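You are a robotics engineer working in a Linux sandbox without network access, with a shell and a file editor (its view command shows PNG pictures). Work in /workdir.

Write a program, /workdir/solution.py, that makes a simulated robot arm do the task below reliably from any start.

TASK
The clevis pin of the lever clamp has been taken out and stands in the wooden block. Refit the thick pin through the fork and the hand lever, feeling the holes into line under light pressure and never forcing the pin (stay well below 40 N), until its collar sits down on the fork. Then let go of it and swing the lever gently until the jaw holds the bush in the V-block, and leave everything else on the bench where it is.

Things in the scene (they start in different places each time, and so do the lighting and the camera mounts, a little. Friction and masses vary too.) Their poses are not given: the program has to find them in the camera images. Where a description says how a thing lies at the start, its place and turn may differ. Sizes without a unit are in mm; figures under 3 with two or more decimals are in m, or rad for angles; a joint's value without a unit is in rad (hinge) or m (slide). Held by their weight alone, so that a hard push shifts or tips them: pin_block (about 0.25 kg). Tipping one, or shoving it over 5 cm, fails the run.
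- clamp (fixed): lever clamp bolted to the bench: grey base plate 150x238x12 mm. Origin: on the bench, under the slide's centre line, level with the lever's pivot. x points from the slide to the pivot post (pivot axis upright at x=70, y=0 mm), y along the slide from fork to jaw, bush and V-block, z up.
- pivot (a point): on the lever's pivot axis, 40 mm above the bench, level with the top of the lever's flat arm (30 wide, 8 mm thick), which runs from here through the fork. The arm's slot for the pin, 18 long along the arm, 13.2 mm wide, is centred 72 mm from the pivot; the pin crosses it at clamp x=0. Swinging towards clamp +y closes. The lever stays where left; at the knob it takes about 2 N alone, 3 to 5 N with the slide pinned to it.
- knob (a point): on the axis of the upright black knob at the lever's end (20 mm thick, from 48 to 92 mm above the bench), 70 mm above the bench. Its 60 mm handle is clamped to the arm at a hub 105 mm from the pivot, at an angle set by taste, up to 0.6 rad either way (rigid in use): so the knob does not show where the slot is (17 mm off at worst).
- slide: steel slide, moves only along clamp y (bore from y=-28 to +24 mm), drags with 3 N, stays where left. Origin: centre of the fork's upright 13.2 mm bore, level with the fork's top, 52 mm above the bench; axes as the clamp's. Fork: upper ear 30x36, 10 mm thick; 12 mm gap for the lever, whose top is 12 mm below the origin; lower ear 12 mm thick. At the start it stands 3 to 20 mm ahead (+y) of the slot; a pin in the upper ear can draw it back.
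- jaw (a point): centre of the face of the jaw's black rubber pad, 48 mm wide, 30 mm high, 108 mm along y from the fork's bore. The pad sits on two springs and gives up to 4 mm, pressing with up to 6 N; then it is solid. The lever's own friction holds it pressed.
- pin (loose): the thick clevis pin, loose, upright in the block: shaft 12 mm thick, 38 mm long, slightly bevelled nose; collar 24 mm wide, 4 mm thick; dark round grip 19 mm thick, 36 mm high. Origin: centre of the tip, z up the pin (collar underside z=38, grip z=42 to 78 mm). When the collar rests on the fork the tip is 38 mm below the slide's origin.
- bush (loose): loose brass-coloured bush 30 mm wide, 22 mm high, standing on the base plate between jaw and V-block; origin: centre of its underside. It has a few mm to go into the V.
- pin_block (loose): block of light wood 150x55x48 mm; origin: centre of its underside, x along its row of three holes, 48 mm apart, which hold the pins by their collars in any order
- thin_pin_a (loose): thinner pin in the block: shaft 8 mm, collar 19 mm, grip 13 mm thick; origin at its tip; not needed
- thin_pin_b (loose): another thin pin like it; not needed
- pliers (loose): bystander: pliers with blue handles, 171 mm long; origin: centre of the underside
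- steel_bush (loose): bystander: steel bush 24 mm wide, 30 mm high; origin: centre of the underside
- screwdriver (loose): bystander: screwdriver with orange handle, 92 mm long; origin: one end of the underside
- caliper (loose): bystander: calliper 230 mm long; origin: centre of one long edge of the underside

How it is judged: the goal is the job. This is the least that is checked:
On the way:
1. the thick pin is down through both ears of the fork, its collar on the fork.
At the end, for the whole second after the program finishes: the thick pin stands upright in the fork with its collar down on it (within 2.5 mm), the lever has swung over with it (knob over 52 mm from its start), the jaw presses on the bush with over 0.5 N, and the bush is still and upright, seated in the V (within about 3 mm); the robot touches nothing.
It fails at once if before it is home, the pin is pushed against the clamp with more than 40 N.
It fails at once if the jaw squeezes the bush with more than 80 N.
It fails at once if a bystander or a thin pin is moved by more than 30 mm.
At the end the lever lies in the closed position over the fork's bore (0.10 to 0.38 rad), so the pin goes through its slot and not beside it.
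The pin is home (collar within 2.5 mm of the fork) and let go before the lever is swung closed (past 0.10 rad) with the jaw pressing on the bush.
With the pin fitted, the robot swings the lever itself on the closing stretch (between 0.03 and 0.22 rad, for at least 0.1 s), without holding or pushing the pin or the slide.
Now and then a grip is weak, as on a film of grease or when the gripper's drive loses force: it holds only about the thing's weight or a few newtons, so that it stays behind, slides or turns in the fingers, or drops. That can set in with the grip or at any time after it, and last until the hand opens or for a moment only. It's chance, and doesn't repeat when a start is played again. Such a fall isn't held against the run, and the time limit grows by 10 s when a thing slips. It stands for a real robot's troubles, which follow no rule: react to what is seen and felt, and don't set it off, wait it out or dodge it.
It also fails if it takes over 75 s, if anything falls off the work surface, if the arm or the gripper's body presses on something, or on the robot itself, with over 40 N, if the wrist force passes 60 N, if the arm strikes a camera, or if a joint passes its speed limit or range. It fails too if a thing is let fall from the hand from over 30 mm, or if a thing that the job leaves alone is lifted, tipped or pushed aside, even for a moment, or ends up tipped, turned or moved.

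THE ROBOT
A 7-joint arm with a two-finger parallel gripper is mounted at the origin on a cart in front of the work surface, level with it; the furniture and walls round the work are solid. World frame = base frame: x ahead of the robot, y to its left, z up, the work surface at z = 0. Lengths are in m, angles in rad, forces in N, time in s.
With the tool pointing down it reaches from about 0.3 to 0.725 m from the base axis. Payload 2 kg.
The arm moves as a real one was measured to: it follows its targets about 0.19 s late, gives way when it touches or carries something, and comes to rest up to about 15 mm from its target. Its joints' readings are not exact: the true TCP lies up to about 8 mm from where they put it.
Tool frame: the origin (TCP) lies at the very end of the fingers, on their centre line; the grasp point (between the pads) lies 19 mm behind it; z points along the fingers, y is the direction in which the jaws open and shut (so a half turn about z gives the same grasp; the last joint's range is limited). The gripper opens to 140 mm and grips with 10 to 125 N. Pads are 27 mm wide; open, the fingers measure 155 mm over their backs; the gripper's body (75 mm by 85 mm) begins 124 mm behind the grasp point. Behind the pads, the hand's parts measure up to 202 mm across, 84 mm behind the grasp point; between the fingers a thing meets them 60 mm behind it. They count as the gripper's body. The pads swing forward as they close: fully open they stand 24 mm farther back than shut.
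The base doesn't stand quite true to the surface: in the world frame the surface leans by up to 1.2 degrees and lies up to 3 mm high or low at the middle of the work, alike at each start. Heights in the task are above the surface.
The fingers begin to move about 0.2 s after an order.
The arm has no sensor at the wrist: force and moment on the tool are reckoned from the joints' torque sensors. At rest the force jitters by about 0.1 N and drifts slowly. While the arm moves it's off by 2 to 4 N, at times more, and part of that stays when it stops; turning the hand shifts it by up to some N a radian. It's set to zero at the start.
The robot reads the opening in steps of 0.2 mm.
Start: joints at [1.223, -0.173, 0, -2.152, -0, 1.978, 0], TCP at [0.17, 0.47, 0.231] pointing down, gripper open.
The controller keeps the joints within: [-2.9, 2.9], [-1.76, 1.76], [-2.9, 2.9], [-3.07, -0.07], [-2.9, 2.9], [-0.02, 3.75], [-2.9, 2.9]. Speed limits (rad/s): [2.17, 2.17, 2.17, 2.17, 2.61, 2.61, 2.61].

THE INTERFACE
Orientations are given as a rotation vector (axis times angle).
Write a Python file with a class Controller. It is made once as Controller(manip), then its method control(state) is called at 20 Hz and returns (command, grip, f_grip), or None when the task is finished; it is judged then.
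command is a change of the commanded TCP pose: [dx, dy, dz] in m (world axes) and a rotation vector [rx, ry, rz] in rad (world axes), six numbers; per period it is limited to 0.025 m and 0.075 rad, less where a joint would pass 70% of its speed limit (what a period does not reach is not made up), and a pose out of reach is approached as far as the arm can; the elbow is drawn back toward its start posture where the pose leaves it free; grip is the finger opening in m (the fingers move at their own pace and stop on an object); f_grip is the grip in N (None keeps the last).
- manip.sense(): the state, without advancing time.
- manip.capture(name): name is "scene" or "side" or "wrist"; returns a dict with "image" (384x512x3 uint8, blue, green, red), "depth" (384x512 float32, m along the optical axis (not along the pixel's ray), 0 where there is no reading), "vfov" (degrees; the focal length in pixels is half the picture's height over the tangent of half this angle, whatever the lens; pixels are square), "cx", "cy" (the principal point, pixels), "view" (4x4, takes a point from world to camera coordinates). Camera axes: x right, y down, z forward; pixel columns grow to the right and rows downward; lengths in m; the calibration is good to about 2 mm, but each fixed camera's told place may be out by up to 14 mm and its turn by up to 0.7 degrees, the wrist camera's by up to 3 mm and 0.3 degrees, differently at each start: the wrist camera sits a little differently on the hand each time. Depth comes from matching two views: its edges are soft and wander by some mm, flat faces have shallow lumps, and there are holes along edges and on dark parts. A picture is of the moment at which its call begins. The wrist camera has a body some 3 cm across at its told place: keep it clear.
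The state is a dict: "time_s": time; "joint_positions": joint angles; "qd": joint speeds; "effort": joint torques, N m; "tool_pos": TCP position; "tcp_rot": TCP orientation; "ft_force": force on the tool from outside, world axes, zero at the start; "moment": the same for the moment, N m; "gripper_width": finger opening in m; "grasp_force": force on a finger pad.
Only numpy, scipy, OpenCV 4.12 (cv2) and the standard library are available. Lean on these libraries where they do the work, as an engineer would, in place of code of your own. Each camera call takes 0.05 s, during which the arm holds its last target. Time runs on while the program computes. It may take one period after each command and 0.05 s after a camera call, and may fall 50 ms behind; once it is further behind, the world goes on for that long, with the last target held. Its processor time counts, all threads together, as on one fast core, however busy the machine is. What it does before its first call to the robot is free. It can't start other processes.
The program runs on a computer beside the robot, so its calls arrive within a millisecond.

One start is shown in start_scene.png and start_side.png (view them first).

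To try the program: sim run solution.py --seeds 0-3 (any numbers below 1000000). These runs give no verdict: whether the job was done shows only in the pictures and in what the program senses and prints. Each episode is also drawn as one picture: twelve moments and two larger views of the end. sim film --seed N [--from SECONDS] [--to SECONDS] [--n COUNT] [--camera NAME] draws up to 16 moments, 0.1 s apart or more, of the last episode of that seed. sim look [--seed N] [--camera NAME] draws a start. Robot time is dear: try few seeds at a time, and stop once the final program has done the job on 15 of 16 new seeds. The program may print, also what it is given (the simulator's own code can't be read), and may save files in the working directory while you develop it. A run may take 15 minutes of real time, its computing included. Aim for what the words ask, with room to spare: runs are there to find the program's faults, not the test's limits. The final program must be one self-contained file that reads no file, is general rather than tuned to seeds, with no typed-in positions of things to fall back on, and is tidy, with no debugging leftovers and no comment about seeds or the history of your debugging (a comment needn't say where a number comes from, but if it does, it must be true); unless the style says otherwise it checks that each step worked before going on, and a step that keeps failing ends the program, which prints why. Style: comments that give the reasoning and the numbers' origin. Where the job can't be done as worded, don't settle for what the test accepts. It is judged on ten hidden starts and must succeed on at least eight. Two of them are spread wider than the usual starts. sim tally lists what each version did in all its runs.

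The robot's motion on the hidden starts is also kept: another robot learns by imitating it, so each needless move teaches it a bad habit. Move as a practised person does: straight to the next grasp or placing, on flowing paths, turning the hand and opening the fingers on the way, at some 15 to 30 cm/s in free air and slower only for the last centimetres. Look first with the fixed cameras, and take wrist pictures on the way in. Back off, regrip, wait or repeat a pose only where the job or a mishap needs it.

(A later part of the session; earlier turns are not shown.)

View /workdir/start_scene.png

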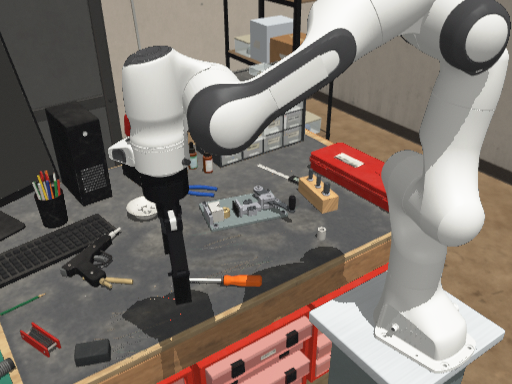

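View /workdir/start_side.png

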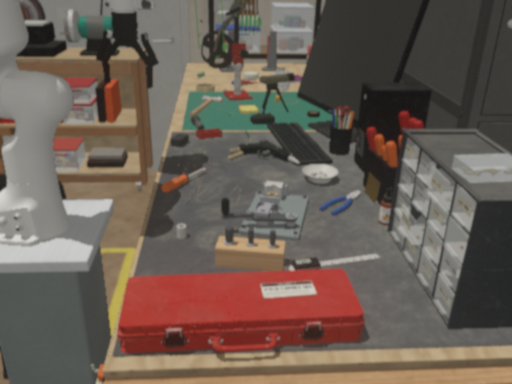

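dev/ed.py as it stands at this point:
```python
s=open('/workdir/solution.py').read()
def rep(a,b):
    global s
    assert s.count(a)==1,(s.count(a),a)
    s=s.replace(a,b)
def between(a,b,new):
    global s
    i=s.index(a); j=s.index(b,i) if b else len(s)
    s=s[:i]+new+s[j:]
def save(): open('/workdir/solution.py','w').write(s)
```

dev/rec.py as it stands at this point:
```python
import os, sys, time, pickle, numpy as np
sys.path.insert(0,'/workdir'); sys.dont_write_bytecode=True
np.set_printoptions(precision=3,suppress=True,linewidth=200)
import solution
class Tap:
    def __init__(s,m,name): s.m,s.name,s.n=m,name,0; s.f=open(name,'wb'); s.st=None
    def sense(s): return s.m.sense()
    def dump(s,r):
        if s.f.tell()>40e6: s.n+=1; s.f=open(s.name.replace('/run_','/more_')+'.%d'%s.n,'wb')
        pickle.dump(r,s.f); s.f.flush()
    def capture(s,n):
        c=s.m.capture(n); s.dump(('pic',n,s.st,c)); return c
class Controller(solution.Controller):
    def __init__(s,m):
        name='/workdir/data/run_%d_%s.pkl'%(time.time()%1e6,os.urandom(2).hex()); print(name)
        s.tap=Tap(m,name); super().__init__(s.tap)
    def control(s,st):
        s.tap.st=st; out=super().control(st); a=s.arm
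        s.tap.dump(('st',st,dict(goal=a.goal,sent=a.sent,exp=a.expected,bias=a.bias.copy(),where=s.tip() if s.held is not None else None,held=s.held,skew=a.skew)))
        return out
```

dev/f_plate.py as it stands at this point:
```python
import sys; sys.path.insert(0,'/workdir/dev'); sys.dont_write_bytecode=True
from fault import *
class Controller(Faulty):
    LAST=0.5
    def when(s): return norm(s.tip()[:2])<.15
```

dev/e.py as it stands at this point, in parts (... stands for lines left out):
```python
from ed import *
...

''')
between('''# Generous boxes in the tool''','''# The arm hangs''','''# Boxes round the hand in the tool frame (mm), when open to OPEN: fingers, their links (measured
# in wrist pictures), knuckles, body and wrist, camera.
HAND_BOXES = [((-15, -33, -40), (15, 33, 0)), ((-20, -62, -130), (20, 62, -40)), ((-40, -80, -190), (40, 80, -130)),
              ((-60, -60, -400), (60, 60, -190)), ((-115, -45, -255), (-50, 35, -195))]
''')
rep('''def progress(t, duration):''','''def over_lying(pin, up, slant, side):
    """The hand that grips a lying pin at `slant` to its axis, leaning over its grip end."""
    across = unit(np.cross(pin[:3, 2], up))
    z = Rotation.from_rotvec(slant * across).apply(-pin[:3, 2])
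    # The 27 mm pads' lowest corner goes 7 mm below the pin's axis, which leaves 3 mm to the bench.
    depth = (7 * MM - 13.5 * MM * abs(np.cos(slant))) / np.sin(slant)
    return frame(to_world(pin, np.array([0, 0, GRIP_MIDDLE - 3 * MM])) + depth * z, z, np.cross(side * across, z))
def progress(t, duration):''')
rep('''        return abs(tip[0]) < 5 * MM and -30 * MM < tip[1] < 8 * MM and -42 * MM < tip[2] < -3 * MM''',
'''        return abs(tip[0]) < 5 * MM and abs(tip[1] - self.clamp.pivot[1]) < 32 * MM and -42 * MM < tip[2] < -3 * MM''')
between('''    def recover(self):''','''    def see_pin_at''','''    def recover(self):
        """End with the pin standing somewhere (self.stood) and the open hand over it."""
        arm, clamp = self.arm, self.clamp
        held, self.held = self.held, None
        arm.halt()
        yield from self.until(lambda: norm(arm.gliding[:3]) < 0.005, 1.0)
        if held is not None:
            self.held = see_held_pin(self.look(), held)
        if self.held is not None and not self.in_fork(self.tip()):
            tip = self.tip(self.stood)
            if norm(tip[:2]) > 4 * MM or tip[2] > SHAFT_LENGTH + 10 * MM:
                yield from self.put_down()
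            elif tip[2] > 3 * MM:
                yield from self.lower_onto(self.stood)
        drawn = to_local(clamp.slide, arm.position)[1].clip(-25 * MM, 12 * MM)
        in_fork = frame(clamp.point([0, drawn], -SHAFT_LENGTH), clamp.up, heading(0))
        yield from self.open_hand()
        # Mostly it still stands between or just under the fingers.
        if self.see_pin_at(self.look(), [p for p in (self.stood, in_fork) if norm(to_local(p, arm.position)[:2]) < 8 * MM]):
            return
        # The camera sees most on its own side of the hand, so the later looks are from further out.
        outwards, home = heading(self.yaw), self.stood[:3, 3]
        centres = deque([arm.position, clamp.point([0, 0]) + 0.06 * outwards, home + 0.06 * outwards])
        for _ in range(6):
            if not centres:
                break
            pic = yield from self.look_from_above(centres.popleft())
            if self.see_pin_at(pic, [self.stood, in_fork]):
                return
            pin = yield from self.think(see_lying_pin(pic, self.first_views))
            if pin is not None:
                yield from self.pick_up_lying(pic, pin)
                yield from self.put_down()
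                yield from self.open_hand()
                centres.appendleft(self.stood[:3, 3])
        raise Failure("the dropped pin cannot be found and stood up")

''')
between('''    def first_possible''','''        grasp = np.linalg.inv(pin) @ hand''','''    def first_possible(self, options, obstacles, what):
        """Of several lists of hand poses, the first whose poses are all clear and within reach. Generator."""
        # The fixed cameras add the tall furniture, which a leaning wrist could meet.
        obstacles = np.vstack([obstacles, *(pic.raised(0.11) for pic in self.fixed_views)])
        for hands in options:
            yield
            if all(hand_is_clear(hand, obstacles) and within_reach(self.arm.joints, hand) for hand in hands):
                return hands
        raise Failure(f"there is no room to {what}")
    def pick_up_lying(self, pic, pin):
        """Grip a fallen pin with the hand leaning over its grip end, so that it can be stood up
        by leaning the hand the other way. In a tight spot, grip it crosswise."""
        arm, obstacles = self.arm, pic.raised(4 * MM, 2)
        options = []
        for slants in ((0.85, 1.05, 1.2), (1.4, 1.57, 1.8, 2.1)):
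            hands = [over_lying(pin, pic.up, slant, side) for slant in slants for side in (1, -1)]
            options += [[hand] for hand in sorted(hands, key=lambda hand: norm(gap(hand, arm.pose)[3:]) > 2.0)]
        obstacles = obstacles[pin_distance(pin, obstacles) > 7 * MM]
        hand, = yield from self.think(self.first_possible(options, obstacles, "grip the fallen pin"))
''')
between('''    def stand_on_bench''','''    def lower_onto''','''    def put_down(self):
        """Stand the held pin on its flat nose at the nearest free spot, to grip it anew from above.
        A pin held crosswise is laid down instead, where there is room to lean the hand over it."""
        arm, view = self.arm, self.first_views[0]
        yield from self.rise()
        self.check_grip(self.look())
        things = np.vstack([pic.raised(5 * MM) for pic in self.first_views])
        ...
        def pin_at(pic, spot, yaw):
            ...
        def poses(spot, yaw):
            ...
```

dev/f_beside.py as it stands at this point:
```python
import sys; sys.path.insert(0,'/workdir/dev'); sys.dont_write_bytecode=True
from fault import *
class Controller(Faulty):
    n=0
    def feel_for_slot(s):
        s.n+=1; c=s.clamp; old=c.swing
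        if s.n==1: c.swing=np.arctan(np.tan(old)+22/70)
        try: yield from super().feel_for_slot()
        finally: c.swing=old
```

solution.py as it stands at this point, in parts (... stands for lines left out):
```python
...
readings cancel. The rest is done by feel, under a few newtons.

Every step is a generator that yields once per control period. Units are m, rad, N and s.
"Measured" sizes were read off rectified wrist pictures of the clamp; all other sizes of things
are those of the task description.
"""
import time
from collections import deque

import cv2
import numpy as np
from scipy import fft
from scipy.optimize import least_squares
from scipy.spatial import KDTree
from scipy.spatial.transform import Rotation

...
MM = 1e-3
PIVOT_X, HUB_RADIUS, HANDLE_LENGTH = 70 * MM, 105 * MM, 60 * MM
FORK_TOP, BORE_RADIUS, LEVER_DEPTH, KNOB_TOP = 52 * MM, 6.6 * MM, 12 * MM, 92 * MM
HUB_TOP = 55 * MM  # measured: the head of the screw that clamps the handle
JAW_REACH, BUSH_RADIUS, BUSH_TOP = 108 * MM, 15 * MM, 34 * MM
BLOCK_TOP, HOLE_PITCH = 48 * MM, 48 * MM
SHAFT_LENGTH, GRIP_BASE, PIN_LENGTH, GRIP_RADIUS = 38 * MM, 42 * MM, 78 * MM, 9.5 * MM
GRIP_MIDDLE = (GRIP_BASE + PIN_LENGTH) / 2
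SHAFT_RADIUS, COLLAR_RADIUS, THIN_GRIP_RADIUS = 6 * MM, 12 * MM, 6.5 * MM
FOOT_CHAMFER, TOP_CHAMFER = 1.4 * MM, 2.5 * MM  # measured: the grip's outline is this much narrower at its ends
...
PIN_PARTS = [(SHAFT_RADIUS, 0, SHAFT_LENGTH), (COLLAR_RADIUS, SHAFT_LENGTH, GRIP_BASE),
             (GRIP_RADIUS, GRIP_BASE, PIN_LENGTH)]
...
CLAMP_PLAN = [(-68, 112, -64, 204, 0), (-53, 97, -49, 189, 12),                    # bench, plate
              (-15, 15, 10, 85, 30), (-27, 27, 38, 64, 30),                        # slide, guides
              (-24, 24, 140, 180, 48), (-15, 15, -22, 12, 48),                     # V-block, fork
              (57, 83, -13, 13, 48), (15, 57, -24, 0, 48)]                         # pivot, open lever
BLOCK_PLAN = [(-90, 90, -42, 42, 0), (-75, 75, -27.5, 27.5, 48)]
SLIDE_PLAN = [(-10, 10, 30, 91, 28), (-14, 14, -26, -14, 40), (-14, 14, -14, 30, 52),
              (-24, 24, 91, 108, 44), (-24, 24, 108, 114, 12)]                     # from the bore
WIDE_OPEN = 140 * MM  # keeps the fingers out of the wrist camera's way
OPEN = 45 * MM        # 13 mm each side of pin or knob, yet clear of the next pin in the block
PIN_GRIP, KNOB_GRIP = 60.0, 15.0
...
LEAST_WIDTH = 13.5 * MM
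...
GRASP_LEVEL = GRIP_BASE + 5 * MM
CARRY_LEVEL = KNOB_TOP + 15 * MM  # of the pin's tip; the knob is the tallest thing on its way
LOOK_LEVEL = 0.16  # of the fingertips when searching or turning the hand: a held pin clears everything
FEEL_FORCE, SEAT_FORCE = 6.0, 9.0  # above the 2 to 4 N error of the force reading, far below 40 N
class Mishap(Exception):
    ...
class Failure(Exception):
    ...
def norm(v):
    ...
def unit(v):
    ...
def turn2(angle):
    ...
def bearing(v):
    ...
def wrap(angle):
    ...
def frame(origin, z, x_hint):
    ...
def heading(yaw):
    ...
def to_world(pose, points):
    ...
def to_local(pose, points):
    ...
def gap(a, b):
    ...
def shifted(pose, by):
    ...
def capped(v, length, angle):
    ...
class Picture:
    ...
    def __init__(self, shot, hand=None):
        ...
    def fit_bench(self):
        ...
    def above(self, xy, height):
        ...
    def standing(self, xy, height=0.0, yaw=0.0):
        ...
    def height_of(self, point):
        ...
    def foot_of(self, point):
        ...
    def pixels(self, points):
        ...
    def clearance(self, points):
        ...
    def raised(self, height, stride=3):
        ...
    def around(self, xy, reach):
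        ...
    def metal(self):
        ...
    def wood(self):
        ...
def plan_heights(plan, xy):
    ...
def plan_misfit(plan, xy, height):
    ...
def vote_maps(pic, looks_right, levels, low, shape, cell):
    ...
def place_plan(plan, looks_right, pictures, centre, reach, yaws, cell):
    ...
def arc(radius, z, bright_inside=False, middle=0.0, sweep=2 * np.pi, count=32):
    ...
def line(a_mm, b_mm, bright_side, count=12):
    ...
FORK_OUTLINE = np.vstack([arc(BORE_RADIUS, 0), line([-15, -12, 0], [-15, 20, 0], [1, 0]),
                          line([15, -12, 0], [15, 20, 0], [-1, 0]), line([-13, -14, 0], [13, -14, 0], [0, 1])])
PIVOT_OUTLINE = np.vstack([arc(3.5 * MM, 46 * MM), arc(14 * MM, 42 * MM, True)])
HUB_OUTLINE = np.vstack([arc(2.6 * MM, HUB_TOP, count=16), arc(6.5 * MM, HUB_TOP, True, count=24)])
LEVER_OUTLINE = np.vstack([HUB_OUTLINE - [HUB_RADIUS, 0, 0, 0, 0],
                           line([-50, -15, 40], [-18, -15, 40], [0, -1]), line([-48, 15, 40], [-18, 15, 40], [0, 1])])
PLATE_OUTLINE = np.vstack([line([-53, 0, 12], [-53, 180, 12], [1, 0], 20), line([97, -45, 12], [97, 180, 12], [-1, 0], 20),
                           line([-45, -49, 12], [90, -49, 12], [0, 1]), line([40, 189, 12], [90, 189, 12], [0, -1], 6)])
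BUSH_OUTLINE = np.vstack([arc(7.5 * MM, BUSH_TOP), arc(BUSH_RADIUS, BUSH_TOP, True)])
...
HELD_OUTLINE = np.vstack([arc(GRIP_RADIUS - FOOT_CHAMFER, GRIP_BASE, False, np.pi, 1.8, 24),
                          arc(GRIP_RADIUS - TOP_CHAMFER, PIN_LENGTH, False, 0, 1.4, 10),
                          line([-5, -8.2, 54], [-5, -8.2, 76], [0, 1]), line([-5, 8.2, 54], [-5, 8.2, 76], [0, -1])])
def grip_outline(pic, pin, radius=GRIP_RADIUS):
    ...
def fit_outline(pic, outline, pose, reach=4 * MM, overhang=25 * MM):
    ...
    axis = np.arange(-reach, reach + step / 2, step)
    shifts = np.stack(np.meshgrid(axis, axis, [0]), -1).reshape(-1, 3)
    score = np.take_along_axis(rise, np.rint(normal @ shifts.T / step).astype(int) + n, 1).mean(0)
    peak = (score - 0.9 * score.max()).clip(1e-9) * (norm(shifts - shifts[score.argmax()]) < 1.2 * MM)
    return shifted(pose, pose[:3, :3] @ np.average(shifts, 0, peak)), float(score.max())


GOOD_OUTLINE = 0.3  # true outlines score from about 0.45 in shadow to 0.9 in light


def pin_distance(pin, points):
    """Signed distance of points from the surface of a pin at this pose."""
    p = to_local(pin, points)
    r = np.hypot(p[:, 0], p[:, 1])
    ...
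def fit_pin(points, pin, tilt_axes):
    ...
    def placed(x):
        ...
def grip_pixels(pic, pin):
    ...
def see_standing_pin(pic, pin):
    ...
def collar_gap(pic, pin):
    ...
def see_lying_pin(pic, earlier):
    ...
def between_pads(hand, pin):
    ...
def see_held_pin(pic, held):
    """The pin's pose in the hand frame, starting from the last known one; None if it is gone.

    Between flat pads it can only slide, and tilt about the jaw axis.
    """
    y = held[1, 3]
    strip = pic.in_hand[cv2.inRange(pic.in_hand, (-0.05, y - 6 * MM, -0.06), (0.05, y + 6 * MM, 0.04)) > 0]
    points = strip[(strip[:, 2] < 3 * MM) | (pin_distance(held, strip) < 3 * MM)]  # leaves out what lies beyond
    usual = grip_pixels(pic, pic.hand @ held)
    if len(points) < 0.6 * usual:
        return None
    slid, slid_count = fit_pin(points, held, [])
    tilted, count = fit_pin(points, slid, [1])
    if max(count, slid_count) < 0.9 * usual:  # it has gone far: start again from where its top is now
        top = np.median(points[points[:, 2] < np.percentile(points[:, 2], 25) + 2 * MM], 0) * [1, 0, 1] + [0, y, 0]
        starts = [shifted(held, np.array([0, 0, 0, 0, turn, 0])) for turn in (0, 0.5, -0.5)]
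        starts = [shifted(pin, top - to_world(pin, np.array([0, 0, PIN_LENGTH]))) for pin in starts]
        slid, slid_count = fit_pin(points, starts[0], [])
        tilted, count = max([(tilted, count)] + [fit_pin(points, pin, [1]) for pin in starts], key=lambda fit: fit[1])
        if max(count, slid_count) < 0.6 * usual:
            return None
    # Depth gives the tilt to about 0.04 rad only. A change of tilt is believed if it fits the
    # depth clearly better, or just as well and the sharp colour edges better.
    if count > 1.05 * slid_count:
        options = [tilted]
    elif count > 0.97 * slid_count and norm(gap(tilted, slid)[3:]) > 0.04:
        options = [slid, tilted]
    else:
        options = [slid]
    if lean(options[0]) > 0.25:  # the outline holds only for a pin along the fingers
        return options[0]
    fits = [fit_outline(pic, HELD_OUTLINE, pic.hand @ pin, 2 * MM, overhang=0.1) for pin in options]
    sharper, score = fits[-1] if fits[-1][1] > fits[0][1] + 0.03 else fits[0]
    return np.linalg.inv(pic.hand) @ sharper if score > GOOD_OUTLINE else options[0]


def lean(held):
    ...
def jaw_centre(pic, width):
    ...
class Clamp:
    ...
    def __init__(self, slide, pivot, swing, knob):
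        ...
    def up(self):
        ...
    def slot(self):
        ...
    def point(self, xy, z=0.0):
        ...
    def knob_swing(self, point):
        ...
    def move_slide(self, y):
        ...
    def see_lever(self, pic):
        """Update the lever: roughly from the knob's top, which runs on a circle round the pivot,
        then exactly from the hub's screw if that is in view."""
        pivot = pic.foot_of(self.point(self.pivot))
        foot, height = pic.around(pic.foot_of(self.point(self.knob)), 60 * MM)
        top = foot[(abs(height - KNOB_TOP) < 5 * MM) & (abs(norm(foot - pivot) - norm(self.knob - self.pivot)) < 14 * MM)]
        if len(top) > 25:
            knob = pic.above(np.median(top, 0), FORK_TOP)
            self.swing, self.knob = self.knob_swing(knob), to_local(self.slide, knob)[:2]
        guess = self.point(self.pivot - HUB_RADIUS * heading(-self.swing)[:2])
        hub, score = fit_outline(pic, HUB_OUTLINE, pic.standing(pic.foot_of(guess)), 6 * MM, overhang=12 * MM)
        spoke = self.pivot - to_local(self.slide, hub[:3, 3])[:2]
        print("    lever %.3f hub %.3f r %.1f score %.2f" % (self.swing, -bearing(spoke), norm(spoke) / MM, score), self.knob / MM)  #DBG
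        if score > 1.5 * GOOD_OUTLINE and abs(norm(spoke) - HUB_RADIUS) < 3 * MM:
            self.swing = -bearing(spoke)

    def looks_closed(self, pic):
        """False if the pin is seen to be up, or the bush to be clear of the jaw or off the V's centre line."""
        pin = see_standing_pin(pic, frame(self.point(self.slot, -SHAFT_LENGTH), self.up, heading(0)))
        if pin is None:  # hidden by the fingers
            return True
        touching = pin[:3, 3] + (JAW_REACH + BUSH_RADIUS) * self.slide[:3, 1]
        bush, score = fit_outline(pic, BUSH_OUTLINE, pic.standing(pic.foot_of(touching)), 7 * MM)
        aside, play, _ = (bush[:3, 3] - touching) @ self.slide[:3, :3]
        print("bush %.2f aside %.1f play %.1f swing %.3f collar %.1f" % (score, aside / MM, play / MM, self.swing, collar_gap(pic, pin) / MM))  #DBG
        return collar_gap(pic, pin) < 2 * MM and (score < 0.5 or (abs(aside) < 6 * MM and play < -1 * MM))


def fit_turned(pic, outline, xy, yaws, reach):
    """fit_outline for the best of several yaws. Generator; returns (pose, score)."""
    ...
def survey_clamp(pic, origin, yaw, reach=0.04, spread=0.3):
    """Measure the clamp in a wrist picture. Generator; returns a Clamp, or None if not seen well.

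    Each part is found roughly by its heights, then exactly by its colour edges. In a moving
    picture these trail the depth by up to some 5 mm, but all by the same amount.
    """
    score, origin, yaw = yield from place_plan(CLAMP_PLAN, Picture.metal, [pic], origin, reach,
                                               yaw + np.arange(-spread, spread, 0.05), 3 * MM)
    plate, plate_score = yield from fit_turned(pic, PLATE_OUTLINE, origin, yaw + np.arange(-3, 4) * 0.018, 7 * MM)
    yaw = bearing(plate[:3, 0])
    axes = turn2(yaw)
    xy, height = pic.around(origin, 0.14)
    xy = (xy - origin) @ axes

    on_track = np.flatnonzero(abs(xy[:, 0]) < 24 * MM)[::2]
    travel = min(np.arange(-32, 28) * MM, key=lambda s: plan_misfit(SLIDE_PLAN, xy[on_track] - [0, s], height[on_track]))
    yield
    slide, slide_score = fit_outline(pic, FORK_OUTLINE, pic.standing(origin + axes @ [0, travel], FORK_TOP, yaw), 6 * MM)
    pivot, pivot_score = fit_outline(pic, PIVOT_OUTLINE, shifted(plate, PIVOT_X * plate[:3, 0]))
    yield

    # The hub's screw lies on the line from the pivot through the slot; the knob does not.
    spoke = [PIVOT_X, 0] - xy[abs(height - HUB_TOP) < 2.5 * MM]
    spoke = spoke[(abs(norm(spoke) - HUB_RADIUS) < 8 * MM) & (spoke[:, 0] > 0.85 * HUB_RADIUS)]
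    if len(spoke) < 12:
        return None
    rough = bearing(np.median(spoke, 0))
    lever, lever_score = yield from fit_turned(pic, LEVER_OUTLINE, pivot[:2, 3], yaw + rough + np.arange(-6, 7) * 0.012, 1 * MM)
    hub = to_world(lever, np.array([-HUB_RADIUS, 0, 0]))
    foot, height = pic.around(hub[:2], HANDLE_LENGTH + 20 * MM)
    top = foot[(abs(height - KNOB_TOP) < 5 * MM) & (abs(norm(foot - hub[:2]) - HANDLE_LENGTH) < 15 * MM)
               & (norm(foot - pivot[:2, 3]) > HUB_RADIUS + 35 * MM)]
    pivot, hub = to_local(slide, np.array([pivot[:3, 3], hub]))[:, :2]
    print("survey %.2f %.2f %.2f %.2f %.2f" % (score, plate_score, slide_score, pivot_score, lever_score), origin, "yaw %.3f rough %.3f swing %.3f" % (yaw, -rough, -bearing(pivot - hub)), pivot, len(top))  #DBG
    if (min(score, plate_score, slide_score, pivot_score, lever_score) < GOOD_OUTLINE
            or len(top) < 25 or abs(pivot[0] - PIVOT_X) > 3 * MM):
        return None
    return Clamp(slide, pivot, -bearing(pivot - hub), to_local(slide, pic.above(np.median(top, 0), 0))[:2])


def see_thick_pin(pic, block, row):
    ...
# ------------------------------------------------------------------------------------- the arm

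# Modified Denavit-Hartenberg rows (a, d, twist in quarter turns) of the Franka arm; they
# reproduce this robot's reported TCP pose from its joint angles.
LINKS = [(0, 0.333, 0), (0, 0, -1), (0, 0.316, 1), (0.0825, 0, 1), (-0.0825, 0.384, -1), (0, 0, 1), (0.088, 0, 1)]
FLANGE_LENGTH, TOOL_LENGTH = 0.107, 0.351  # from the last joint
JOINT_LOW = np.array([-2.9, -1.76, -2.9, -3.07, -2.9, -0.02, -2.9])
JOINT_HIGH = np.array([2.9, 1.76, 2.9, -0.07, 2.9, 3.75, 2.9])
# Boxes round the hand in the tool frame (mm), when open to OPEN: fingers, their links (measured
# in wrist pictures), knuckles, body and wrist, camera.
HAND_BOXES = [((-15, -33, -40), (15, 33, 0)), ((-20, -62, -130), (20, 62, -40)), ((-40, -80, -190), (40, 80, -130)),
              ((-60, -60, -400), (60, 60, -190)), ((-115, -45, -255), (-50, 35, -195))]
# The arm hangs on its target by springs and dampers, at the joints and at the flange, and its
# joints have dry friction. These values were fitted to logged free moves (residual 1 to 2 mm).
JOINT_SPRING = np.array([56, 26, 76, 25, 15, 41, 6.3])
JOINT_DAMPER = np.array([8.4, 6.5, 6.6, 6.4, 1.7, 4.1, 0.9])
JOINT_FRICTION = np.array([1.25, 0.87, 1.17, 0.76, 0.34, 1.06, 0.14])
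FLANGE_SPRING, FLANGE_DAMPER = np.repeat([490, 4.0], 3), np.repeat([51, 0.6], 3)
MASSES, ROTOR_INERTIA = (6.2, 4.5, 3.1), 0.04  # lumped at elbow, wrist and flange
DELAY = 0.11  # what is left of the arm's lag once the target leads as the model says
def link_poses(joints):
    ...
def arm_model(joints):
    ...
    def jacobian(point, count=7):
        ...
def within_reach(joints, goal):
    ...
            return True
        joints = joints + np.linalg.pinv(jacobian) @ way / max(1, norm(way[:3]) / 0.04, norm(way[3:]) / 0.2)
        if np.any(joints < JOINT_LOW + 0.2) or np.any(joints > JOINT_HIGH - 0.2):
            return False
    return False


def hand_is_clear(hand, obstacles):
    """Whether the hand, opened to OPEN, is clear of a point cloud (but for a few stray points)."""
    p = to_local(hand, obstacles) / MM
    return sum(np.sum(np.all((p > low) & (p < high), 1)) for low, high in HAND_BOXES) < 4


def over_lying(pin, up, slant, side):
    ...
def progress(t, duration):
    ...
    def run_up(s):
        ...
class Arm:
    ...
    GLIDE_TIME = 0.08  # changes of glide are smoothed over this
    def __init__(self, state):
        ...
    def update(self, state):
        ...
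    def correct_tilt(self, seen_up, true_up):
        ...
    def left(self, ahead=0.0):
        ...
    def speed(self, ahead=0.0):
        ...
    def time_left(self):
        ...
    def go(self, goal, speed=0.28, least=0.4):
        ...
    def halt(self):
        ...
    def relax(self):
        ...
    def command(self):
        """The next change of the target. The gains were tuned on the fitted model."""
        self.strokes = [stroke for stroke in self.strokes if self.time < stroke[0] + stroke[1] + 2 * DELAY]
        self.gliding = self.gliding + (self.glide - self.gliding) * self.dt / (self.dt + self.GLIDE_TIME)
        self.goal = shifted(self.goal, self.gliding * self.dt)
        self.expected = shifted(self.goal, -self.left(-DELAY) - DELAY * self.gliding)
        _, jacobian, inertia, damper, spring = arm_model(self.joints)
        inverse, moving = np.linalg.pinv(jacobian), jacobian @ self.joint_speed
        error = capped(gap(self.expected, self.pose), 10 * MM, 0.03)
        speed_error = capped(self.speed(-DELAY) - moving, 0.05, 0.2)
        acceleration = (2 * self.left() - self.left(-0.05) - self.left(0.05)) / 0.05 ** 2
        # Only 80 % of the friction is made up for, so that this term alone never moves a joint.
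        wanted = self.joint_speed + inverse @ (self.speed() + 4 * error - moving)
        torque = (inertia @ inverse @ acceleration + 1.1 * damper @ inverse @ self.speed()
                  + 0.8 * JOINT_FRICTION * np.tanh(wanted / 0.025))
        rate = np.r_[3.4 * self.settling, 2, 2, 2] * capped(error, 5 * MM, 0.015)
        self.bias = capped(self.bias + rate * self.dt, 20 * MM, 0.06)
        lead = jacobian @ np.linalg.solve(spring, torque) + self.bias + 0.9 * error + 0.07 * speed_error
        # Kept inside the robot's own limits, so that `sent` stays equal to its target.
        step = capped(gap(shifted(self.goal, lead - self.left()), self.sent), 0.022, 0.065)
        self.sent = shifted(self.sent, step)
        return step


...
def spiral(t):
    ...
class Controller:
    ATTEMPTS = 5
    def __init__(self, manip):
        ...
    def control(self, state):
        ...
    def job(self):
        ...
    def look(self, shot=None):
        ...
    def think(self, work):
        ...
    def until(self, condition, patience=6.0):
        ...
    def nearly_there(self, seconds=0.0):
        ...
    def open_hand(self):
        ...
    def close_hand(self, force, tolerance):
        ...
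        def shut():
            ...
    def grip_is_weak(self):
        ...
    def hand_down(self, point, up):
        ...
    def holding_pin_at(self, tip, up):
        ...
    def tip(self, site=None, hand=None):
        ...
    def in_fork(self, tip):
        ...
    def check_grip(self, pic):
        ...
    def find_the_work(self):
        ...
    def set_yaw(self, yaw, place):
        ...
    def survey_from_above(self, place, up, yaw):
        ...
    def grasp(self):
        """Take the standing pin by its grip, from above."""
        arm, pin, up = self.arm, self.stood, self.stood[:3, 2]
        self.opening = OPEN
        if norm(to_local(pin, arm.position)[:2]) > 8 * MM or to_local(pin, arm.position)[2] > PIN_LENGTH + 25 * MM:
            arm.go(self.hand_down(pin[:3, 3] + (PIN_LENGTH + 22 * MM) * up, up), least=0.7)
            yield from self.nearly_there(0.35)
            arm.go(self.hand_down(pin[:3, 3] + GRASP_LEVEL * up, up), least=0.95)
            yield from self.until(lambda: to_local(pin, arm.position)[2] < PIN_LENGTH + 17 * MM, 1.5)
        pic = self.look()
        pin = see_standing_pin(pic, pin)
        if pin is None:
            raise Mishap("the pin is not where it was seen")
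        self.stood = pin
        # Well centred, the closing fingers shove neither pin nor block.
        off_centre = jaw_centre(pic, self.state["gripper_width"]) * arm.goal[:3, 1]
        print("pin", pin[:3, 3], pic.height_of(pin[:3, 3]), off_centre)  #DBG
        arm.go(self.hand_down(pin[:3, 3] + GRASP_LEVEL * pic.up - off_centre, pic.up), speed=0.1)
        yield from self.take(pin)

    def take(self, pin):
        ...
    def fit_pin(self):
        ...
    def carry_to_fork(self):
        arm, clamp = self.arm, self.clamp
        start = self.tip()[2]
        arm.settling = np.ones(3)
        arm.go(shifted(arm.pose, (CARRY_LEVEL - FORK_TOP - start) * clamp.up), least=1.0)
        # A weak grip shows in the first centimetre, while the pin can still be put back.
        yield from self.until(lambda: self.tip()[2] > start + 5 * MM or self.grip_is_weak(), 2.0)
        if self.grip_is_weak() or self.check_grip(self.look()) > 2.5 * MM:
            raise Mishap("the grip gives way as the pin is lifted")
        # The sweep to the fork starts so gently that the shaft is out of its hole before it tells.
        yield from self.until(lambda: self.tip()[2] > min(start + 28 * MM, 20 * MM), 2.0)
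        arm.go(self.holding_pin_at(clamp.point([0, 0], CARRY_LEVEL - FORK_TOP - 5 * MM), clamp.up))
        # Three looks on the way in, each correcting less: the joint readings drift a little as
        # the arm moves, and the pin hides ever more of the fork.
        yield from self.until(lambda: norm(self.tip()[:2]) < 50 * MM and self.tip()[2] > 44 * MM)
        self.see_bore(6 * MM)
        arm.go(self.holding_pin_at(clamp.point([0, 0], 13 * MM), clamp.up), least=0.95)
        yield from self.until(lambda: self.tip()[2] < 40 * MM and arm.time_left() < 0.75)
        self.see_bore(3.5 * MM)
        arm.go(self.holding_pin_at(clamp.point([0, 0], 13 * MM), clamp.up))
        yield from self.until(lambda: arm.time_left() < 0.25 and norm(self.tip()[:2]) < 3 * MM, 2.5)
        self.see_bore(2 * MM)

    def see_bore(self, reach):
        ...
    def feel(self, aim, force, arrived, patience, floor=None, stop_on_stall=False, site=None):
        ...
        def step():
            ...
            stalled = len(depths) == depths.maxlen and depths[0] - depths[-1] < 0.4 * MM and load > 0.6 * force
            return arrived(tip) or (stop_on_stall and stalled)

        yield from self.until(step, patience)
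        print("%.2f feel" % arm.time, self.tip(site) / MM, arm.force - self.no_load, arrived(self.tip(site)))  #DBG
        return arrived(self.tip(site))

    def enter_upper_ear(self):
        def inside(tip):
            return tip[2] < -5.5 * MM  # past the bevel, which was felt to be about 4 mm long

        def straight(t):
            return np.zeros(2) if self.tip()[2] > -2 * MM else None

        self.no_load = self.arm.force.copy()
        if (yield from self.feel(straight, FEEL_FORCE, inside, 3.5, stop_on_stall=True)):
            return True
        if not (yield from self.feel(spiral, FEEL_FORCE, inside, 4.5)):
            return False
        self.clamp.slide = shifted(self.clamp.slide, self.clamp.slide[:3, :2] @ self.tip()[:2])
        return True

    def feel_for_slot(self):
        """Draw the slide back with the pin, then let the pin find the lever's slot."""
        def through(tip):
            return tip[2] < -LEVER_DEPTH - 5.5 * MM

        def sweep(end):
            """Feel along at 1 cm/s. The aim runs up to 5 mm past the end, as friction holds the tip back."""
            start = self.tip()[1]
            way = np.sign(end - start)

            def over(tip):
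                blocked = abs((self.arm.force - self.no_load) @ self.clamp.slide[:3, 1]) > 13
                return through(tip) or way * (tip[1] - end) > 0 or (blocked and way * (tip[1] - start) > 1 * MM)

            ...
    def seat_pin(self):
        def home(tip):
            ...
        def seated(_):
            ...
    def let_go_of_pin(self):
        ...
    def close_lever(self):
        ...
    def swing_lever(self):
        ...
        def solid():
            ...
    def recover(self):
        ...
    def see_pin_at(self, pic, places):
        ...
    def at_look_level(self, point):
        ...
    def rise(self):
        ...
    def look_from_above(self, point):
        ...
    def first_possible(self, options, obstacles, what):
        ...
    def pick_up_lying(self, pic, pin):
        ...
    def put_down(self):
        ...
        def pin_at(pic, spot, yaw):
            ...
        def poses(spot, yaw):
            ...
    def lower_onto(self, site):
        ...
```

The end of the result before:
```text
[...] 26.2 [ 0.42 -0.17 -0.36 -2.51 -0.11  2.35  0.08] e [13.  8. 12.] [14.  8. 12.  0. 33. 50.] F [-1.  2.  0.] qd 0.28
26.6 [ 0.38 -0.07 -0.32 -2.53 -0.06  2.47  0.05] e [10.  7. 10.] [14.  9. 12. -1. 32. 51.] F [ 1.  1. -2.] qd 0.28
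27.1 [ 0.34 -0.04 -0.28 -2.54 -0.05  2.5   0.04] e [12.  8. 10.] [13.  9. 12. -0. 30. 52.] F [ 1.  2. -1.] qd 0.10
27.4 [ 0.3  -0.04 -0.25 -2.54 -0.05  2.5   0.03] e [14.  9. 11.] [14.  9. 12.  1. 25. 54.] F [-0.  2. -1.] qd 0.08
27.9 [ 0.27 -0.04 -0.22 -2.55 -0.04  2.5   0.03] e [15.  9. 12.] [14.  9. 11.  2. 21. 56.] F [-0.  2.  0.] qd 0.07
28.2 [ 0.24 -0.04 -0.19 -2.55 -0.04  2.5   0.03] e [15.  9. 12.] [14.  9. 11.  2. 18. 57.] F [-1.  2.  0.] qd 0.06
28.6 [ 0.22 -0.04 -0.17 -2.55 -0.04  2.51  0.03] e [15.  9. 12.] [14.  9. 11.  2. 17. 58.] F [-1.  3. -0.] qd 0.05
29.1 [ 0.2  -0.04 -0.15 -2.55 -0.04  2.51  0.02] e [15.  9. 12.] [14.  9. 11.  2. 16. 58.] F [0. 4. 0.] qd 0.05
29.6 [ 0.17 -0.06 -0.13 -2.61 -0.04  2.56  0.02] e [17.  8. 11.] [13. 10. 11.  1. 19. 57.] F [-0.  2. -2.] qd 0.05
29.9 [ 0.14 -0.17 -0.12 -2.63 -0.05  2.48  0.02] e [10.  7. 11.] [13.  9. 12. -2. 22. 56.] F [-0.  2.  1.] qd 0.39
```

```bash
cd /workdir/dev; cat > e.py <<'E'
from ed import *
# arm
rep('''        self.bias = capped(self.bias + rate * self.dt, 20 * MM, 0.06)
''','''        self.bias = capped(self.bias + rate * self.dt, 20 * MM, 0.06)
        if norm(self.force) < 7:
            # A large bias in free air means that the robot has cut a command short: book it to `sent`.
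            excess = self.bias - capped(self.bias, 12 * MM, 0.035)
            self.bias, self.sent = self.bias - excess, shifted(self.sent, -excess)
''')
rep('''        step = capped(gap(shifted(self.goal, lead - self.left()), self.sent), 0.022, 0.065)
''','''        step = capped(gap(shifted(self.goal, lead - self.left()), self.sent), 0.022, 0.065)
        step /= max(1, np.max(abs(inverse @ step) / (0.65 * JOINT_SPEED * PERIOD)))
''')
rep('''JOINT_HIGH = np.array([2.9, 1.76, 2.9, -0.07, 2.9, 3.75, 2.9])
''','''JOINT_HIGH = np.array([2.9, 1.76, 2.9, -0.8, 2.9, 3.75, 2.9])  # the elbow well short of full stretch
JOINT_SPEED, PERIOD = np.array([2.17, 2.17, 2.17, 2.17, 2.61, 2.61, 2.61]), 0.05
''')
between('''def hand_is_clear''','''def over_lying''','''def hand_is_clear(hand, near, far):
    """Whether the hand, opened to OPEN, is clear of the bench and of two point clouds (but for a
    few stray points). The cloud from afar is too rough to be held against the fingers."""
    corners = np.vstack([list(product(*zip(low, high))) for low, high in HAND_BOXES[2:]]) * MM
    p = to_local(hand, np.vstack([near, far[norm(far - hand[:3, 3]) > 0.1]])) / MM
    inside = sum(np.sum(np.all((p > low) & (p < high), 1)) for low, high in HAND_BOXES)
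    return inside < 4 and to_world(hand, corners)[:, 2].min() > 25 * MM


''')
rep("from collections import deque\n","from collections import deque\nfrom itertools import product\n")
between('''        # The fixed cameras add the tall''','''        raise Failure(f"there is no room''','''        far = np.vstack([pic.raised(30 * MM, 2) for pic in self.fixed_views])
        far = far[norm(far - self.arm.position) < 0.6]
        for hands in options:
            yield
            if all(hand_is_clear(hand, obstacles, far) and within_reach(self.arm.joints, hand)
                   and within_reach(self.arm.joints, shifted(hand, np.array([0, 0, 0.1]))) for hand in hands):
                return hands
''')
# held pin
rep('''    strip = pic.in_hand[cv2.inRange(pic.in_hand, (-0.05, y - 6 * MM, -0.06), (0.05, y + 6 * MM, 0.04)) > 0]
''','''    strip = cv2.inRange(pic.in_hand, (-0.07, y - 6 * MM, -0.06), (0.07, y + 6 * MM, 0.04)) > 0
    strip = pic.in_hand[strip & (pic.height > 5 * MM)]
''')
rep("(pin_distance(held, strip) < 3 * MM)]  # leaves out what lies beyond","(pin_distance(held, strip) < 3 * MM)]  # not what lies beyond")
# survey
rep('''    return Clamp(slide, pivot, -bearing(pivot - hub), to_local''','''    slide = pic.standing(pic.foot_of(slide[:3, 3]) + origin - plate[:2, 3], FORK_TOP, yaw)  # without the trailing
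    return Clamp(slide, pivot, -bearing(pivot - hub), to_local''')
rep("self.see_bore(3.5 * MM)","self.see_bore(7 * MM)")
rep("self.see_bore(2 * MM)","self.see_bore(2.5 * MM)")
rep('''        pivot = pic.foot_of(self.point(self.pivot))
        foot, height = pic.around(pic.foot_of(self.point(self.knob)), 60 * MM)''','''        pivot, score = fit_outline(pic, PIVOT_OUTLINE, pic.standing(pic.foot_of(self.point(self.pivot))), 5 * MM)
        print("    pivot", self.pivot / MM, to_local(self.slide, pivot[:3, 3])[:2] / MM, score)  #DBG
        if score > SURE_OUTLINE:
            self.pivot = to_local(self.slide, pivot[:3, 3])[:2]
        pivot = pic.foot_of(self.point(self.pivot))
        foot, height = pic.around(pic.foot_of(self.point(self.knob)), 60 * MM)''')
rep('''        then exactly from the hub's screw if that is in view."""''','''        then exactly from the screws of pivot and hub where they are in view."""''')
rep("if score > 1.5 * GOOD_OUTLINE and abs","if score > SURE_OUTLINE and abs")
rep("(score < 0.5 or (abs(aside)","(score < SURE_OUTLINE or (abs(aside)")
rep('''GOOD_OUTLINE = 0.3  # true outlines score from about 0.45 in shadow to 0.9 in light''','''# True outlines score from about 0.4 when blurred or in shadow to 0.9; chance edges up to about 0.45.
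GOOD_OUTLINE, SURE_OUTLINE = 0.3, 0.5''')
between('''    def enter_upper_ear''','''    def feel_for_slot''','''    def enter_upper_ear(self):
        def caught(tip):
            return tip[2] < -2 * MM  # the bevel is in the bore and guides the pin from here on

        def inside(tip):
            return tip[2] < -5.5 * MM  # past the bevel, which was felt to be about 4 mm long

        def straight(_):
            return None if caught(self.tip()) else np.zeros(2)

        self.no_load = self.arm.force.copy()
        if (yield from self.feel(straight, FEEL_FORCE, inside, 3.5, stop_on_stall=True)):
            return True
        if not (yield from self.feel(spiral, FEEL_FORCE, caught, 4.5)):
            return False
        if not (yield from self.feel(lambda t: None, FEEL_FORCE, inside, 2.0, stop_on_stall=True)):
            centre = self.tip()[:2]
            if not (yield from self.feel(lambda t: centre + spiral(t), FEEL_FORCE, inside, 2.5)):
                return False
        self.clamp.slide = shifted(self.clamp.slide, self.clamp.slide[:3, :2] @ self.tip()[:2])
        return True

''')
rep("@ self.clamp.slide[:3, 1]) > 13","@ self.clamp.slide[:3, 1]) > 10  # dragging takes about 5")
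# second look at a half-hidden fallen pin
rep('''            if pin is not None:
                yield from self.pick_up_lying(pic, pin)
                yield from self.put_down()
                yield from self.open_hand()
                centres.appendleft(self.stood[:3, 3])''','''            if pin is None:
                continue
            middle = to_world(pin, np.array([0, 0, GRIP_BASE]))
            aside = to_local(arm.pose, middle)
            if aside[0] > -30 * MM and abs(aside[1]) > 60 * MM:  # a finger may be hiding part of it
                centres.appendleft(middle)
            else:
                yield from self.pick_up_lying(pic, pin)
                yield from self.put_down()
                yield from self.open_hand()
                centres.appendleft(self.stood[:3, 3])''')
rep('''        self.check_grip(self.look())
        things = np.vstack([pic.raised(5 * MM) for pic in self.first_views])''','''        self.check_grip(self.look())
        things = np.vstack([pic.raised(5 * MM) for pic in self.first_views])''')
save()
E
python e.py; cd ..; (sim run dev/rec.py --seeds 19 > o1 & sim run dev/f_plate.py --seeds 20,24 > o2 & sim run dev/f_beside.py --seeds 21 > o3; wait); cat o1 o2 o3 | grep -v '^        \['
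```

```text
seed 19: ran (17.15 s)
  peaks (forces smoothed over 0.04 s; joint_speed as a share of its limit): {'wrist_N': 10.99, 'joint_speed': 0.31}
  printed:
    /workdir/data/run_229079_6801.pkl
    coarse 0.5248362 [0.561 0.03 ] 0.2384073464102041 1.1522375 [ 0.518 -0.118] 0.25067612401871364
    survey 1.05 0.42 0.49 0.42 0.45 [0.565 0.016] yaw 0.184 rough -0.300 swing -0.303 [0.069 0.004] 226
    clamp [0.567 0.011 0.058] [ 0.    -0.018] [-0.09  -0.042] [ 0.017  0.005 -0.   ]
    hole 0.56 0.41 [-0.002  0.002]
    hole 0.30 0.51 [0.004 0.002]
    hole 0.30 0.48 [-0.002  0.005]
    pin [ 0.475 -0.146  0.016] 0.00973331403249854 [-0.     0.001  0.   ]
    4.85 held [ 1.356  0.646 47.107] 0.0005557799335575084 [ 0.125 -1.66  47.001]
    6.35 bore 0.43 [568.917   5.718  57.769] [-27.051 -31.836  50.748]
        pivot [69.325  3.552] [65.357  9.341] 0.1807096302509308
        lever -0.276 hub -0.223 r 102.9 score 0.33 [-90.165 -37.153]
    6.85 bore 0.51 [566.229  10.197  57.841] [-1.73   3.567 39.029]
        pivot [69.325  3.552] [69.325  3.552] 0.0
        lever -0.301 hub -0.274 r 102.5 score 0.47 [-87.108 -40.583]
    7.10 bore 0.59 [565.841  10.23   57.809] [ 1.024 -1.746 20.482]
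        pivot [69.325  3.552] [69.524  7.636] 0.5710670351982117
        lever -0.301 hub -0.308 r 104.4 score 0.73 [-86.842 -40.533]
    8.40 feel [ 0.907  0.135 -6.026] [-0.915  1.811  0.371] True
    8.90 feel [ 0.848 -9.899 -8.545] [ 0.91   6.657 -2.054] True
    9.65 feel [  1.411 -12.622 -13.274] [-2.212  5.7    5.033] False
    9.90 feel [  1.113 -13.863 -17.887] [1.545 4.428 2.653] True
    10.70 feel [  1.504 -13.718 -35.259] [ 1.536  5.941 -0.016] True
    11.10 feel [  1.939 -13.852 -38.814] [-1.327  6.083  4.332] True
        pivot [69.524  7.636] [70.419  7.995] 0.7519702315330505
        lever -0.308 hub -0.308 r 105.0 score 0.81 [-85.98  -40.319]
    home (np.float64(-0.00043968860343564925), array([  2.017, -13.455, -38.82 ])) [  0.    -14.237]
    0.210/0.2 0.221/0.3 0.228/0.4 0.233/0.9 0.236/1.3 0.241/1.9 0.247/3.2 0.256/3.7 0.266/5.3 0.270/7.1 0.271/8.0 0.271/9.1     pivot [70.419  7.995] [70.491  8.158] 0.0
        lever 0.264 hub 0.250 r 106.4 score 0.68 [-90.273  52.769]
    bush 0.46 aside -4.2 play -3.7 swing 0.250 collar -0.4
seed 19 drawn, picture: /workdir/pics/film_48_19.png
1 run
seed 20: ran (35.9 s)
  peaks (forces smoothed over 0.04 s; joint_speed as a share of its limit): {'wrist_N': 10.13, 'joint_speed': 0.57}
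  printed:
    /workdir/data/run_229079_5601.pkl
    coarse 0.5380538 [ 0.55  -0.038] -0.021592653589795674 0.58508146 [ 0.486 -0.214] -0.4529434326690299
    survey 1.08 0.52 0.68 0.79 0.76 [ 0.562 -0.035] yaw 0.007 rough -0.186 swing -0.156 [0.07  0.005] 211
    clamp [ 0.563 -0.04   0.059] [ 0.    -0.006] [-0.095 -0.009] [ 0.016  0.001 -0.   ]
    hole 0.82 0.47 [0.001 0.002]
    hole 0.36 0.89 [-0.003  0.001]
    hole 0.57 0.92 [ 0.001 -0.002]
    pin [ 0.454 -0.189  0.017] 0.009762199345209029 [-0.     0.001 -0.   ]
    5.25 held [ 0.087 -0.781 46.771] 0.00025407069159516765 [-0.816 -1.748 46.925]
    FAULT 6.4 [ -81.434 -112.325   53.363]
    At 6.8 s: the pin is not to be seen in the fingers
    lying 966 765 215.90797621346252 [ 0.538 -0.073  0.069] [ 0.605  0.796 -0.025]
    lying 966 657 218.31746130994182 [ 0.534 -0.079  0.069] [ 0.606  0.795 -0.025]
    lying 966 427 224.73851333179715 [ 0.588 -0.007  0.074] [-0.636 -0.757 -0.152]
    lying 966 419 222.76761264283437 [0.597 0.006 0.076] [-0.593 -0.787 -0.171]
    lying again 858 280.07568738295004 [ 0.     0.001  0.001  0.004 -0.002  0.017]
    12.35 held [-43.718  -1.757  40.934] 0.7480482392044135 [-43.17   -1.168  40.717]
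    19.00 feel [ 1.515  0.177 -1.066] [0.619 1.252 3.359] False
        pivot [70.009  5.407] [69.758  2.613] 0.8287985920906067
        lever -0.149 hub -0.154 r 105.7 score 0.80 [-95.456  -8.16 ]
    pin [0.455 0.031 0.007] -0.00019265069046072613 [-0.     0.001 -0.   ]
    23.85 held [-0.891 -0.889 46.88 ] 0.0018883554015529018 [-0.798 -1.979 46.896]
    25.00 bore 0.74 [561.352 -42.199  58.695] [-33.599  23.953  51.804]
        pivot [69.758  2.613] [69.758  2.613] 0.0
        lever -0.142 hub -0.133 r 104.8 score 0.79 [-93.925  -6.048]
    25.55 bore 0.74 [560.887 -42.132  58.392] [-0.551  1.512 37.053]
        pivot [69.758  2.613] [70.29   5.717] 0.8551508188247681
        lever -0.136 hub -0.161 r 105.6 score 0.65 [-92.972  -6.519]
    25.75 bore 0.83 [560.966 -41.835  58.47 ] [-1.483  0.027 19.419]
        pivot [70.29   5.717] [70.309  5.296] 0.7966302633285522
        lever -0.162 hub -0.158 r 105.3 score 0.84 [-93.043  -6.624]
    27.15 feel [ 0.668  0.814 -5.778] [0.739 0.761 0.294] True
    27.45 feel [ 0.439 -1.439 -9.791] [ 1.063  3.442 -0.273] True
    28.00 MOVED [-2.433 -0.956 47.121] 0.031251470876580104
    28.20 feel [ -0.464  -3.579 -12.912] [0.799 6.488 5.239] False
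    28.95 MOVED [-1.258 -0.866 46.476] 0.031251470876580104
    28.95 feel [ -1.535  -7.435 -18.288] [1.255 7.463 1.708] True
    29.50 MOVED [ 1.791 -0.903 46.693] -0.032973127488429656
    29.80 feel [  1.378  -6.091 -35.021] [1.153 4.092 2.468] True
    30.20 feel [  1.908  -5.984 -38.627] [-0.67   4.534  4.116] True
        pivot [70.309  5.296] [70.288  6.498] 0.7400213479995728
        lever -0.157 hub -0.163 r 105.5 score 0.75 [-92.889  -6.368]
    home (np.float64(-5.560953463108753e-05), array([  0.747,  -5.668, -38.379])) [ 0.    -5.016]
    0.210/2.2 0.223/2.0 0.232/1.7 0.237/1.4 0.241/1.5 0.246/2.0 0.253/2.9 0.262/4.6 0.268/6.7 0.269/8.7 0.269/9.7     pivot [70.288  6.498] [70.697  4.683] 0.8629837036132812
        lever 0.257 hub 0.268 r 105.9 score 0.76 [-85.085  61.779]
    bush 0.31 aside -3.6 play -3.8 swing 0.268 collar -0.0
seed 24: ran (14.45 s)
  peaks (forces smoothed over 0.04 s; joint_speed as a share of its limit): {'wrist_N': 3.28, 'joint_speed': 0.35}
  printed:
    /workdir/data/run_229079_5abf.pkl
    coarse 0.5143652 [0.582 0.026] -0.021592653589795674 0.9064551 [ 0.478 -0.134] -0.2288656676045765
    survey 1.03 0.55 0.91 0.88 0.75 [ 0.591 -0.001] yaw 0.002 rough -0.283 swing -0.285 [0.07  0.003] 215
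    clamp [ 0.591 -0.004  0.056] [ 0.    -0.018] [-0.094 -0.025] [ 0.013  0.002 -0.   ]
    hole 0.39 1.02 [-0.004  0.001]
    hole 1.00 0.48 [-0.     0.002]
    hole 0.64 1.07 [0.004 0.002]
    pin [ 0.478 -0.152  0.015] 0.010031317835017985 [ 0.    -0.001  0.   ]
    5.00 held [ 1.002  1.606 46.657] 0.00019034818549188223 [-0.387  0.621 46.431]
    FAULT 6.15 [ -82.274 -111.405   53.511]
    At 6.5 s: the pin is not to be seen in the fingers
    lying 726 599 139.12483769295272 [ 0.593 -0.139  0.019] [ 0.957  0.276 -0.083]
    lying 726 458 141.32126344216783 [ 0.584 -0.142  0.02 ] [ 0.957  0.279 -0.084]
    lying 726 373 150.47499843620903 [ 0.668 -0.115  0.019] [-0.925 -0.378 -0.035]
    lying 726 334 147.65237437050064 [ 0.685 -0.109  0.019] [-0.929 -0.36  -0.079]
    lying 695 575 163.49673800476805 [ 0.592 -0.139  0.018] [ 0.961  0.265 -0.078]
    lying 695 477 165.99378618853072 [ 0.584 -0.141  0.019] [ 0.961  0.267 -0.073]
    lying 695 356 177.352560304632 [ 0.668 -0.118  0.018] [-0.952 -0.301 -0.056]
    lying 695 323 174.18158901930815 [ 0.685 -0.112  0.019] [-0.947 -0.308 -0.088]
    lying again 856 268.85570444228966 [-0.002  0.001  0.     0.006  0.013  0.119]
    12.20 held [-49.613   2.063 -15.327] 0.9715367945029405 [-54.266   8.187 -16.922]
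    Stopped: there is no room to put the pin down
seed 20 drawn, picture: /workdir/pics/film_51_20.png
seed 24 drawn, picture: /workdir/pics/film_51_24.png
2 run
seed 21: ran (25.55 s)
  peaks (forces smoothed over 0.04 s; joint_speed as a share of its limit): {'wrist_N': 12.81, 'joint_speed': 0.31}
  printed:
    /workdir/data/run_229079_8096.pkl
    coarse 0.39037046 [0.533 0.162] -0.27516492106276724 1.0859439 [ 0.606 -0.142] 0.05736196462984488
    survey 1.03 0.64 0.87 0.83 0.71 [0.551 0.158] yaw -0.262 rough -0.290 swing -0.296 [0.07  0.005] 195
    clamp [0.551 0.154 0.058] [ 0.    -0.017] [-0.092 -0.012] [ 0.016  0.008 -0.   ]
    hole 0.44 1.01 [-0.003  0.002]
    hole 0.45 0.97 [-0.004  0.002]
    hole 0.82 0.44 [0.002 0.001]
    pin [ 0.658 -0.146  0.015] 0.010030786487413072 [ 0.     0.001 -0.   ]
    5.35 held [-0.104 -1.095 45.797] 0.001589474673950726 [-1.061 -0.958 45.885]
    7.35 bore 0.69 [549.22  153.684  57.866] [ 25.723 -36.674  50.939]
        pivot [70.146  4.507] [69.892  4.25 ] 0.797048032283783
        lever -0.300 hub -0.300 r 105.1 score 0.78 [-87.617 -12.144]
    7.85 bore 0.85 [549.167 153.922  57.613] [ 0.186  0.389 38.486]
        pivot [69.892  4.25 ] [69.892  4.25 ] 0.0
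        lever -0.293 hub -0.296 r 105.1 score 0.78 [-88.43 -11.04]
    8.05 bore 0.79 [549.052 154.222  57.676] [ 0.27  -0.007 24.225]
        pivot [69.892  4.25 ] [70.394  4.209] 0.892383873462677
        lever -0.296 hub -0.295 r 105.3 score 0.80 [-88.227 -10.98 ]
    9.25 feel [ 0.28   0.367 -5.984] [ 1.458  1.993 -0.01 ] True
    9.25 feel [ 0.28   0.367 -5.984] [ 1.458  1.993 -0.01 ] True
    9.90 feel [  0.819   1.644 -12.352] [-0.523 -1.711  3.997] False
    10.60 MOVED [-1.274 -1.119 45.749] 0.027766636199367124
    10.70 feel [  0.405   0.238 -12.407] [0.553 2.05  5.332] True
    11.85 feel [ -0.551   8.154 -17.616] [ 0.818 -2.655  1.486] True
    12.75 feel [ -0.808   8.779 -35.583] [ 0.596 -0.888  1.12 ] True
    12.85 feel [ -0.758   8.828 -38.466] [-1.444 -1.513 10.245] True
        pivot [70.394  4.209] [70.055  5.401] 0.7654420137405396
        lever -0.291 hub -0.299 r 105.4 score 0.69 [-88.342 -10.326]
    home (np.float64(0.00011135342538961396), array([  0.571,   8.606, -38.129])) [  0.   -16.21]
    At 13.2 s: the pin stands beside the lever
        pivot [70.055  5.401] [70.033  5.383] 0.7335682511329651
        lever -0.300 hub -0.298 r 105.4 score 0.71 [-88.255 -10.394]
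    pin [0.551 0.163 0.02 ] 0.014073857190063616 [0.001 0.003 0.   ]
    14.05 held [-1.436 -1.108 46.904] 0.0025321666926620026 [-1.73  -1.753 47.146]
    14.90 bore 0.82 [550.816 161.248  57.568] [-0.099 -0.806 45.535]
        pivot [70.033 -2.519] [70.784 -3.023] 0.8769024014472961
        lever -0.300 hub -0.295 r 105.9 score 0.80 [-88.623 -18.562]
    15.45 bore 0.88 [550.897 161.296  57.678] [-0.935  0.037 35.951]
        pivot [70.784 -3.023] [70.351 -2.89 ] 0.9252634644508362
        lever -0.295 hub -0.298 r 105.5 score 0.79 [-88.363 -18.564]
    15.65 bore 0.80 [550.865 161.535  57.717] [-1.092  0.074 19.247]
        pivot [70.351 -2.89 ] [70.514 -3.041] 0.7868143320083618
        lever -0.300 hub -0.297 r 105.4 score 0.82 [-87.976 -18.979]
    17.00 feel [ 0.384  0.833 -6.284] [-1.384  0.412  0.763] True
    17.80 feel [  0.942 -19.996  -8.559] [ 0.27   3.974 -1.409] True
    18.50 feel [  0.925 -25.311 -17.834] [-0.236 -0.333  0.15 ] True
    19.30 feel [  1.215 -25.183 -36.056] [-0.659  1.972 -0.273] True
    19.45 feel [  1.536 -25.005 -38.328] [-0.221  1.349  5.128] True
        pivot [70.514 -3.041] [70.437 -2.98 ] 0.0
        lever -0.294 hub -0.293 r 105.6 score 0.72 [-88.653 -18.526]
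    home (np.float64(-0.00011065445821979714), array([  1.245, -24.784, -38.236])) [  0.    -24.134]
    0.201/1.8 0.211/1.7 0.219/2.3 0.227/2.1 0.235/2.6 0.243/2.4 0.251/3.0 0.258/3.9 0.261/4.8 0.261/5.6 0.263/6.1 0.267/7.0 0.269/8.0 0.271/9.4     pivot [70.514 -3.041] [70.718 -2.952] 0.0
        lever 0.262 hub 0.262 r 105.2 score 0.80 [-73.494  67.831]
    bush 0.55 aside -3.5 play -3.4 swing 0.262 collar -0.1
seed 21 drawn, picture: /workdir/pics/film_49_21.png
1 run
```

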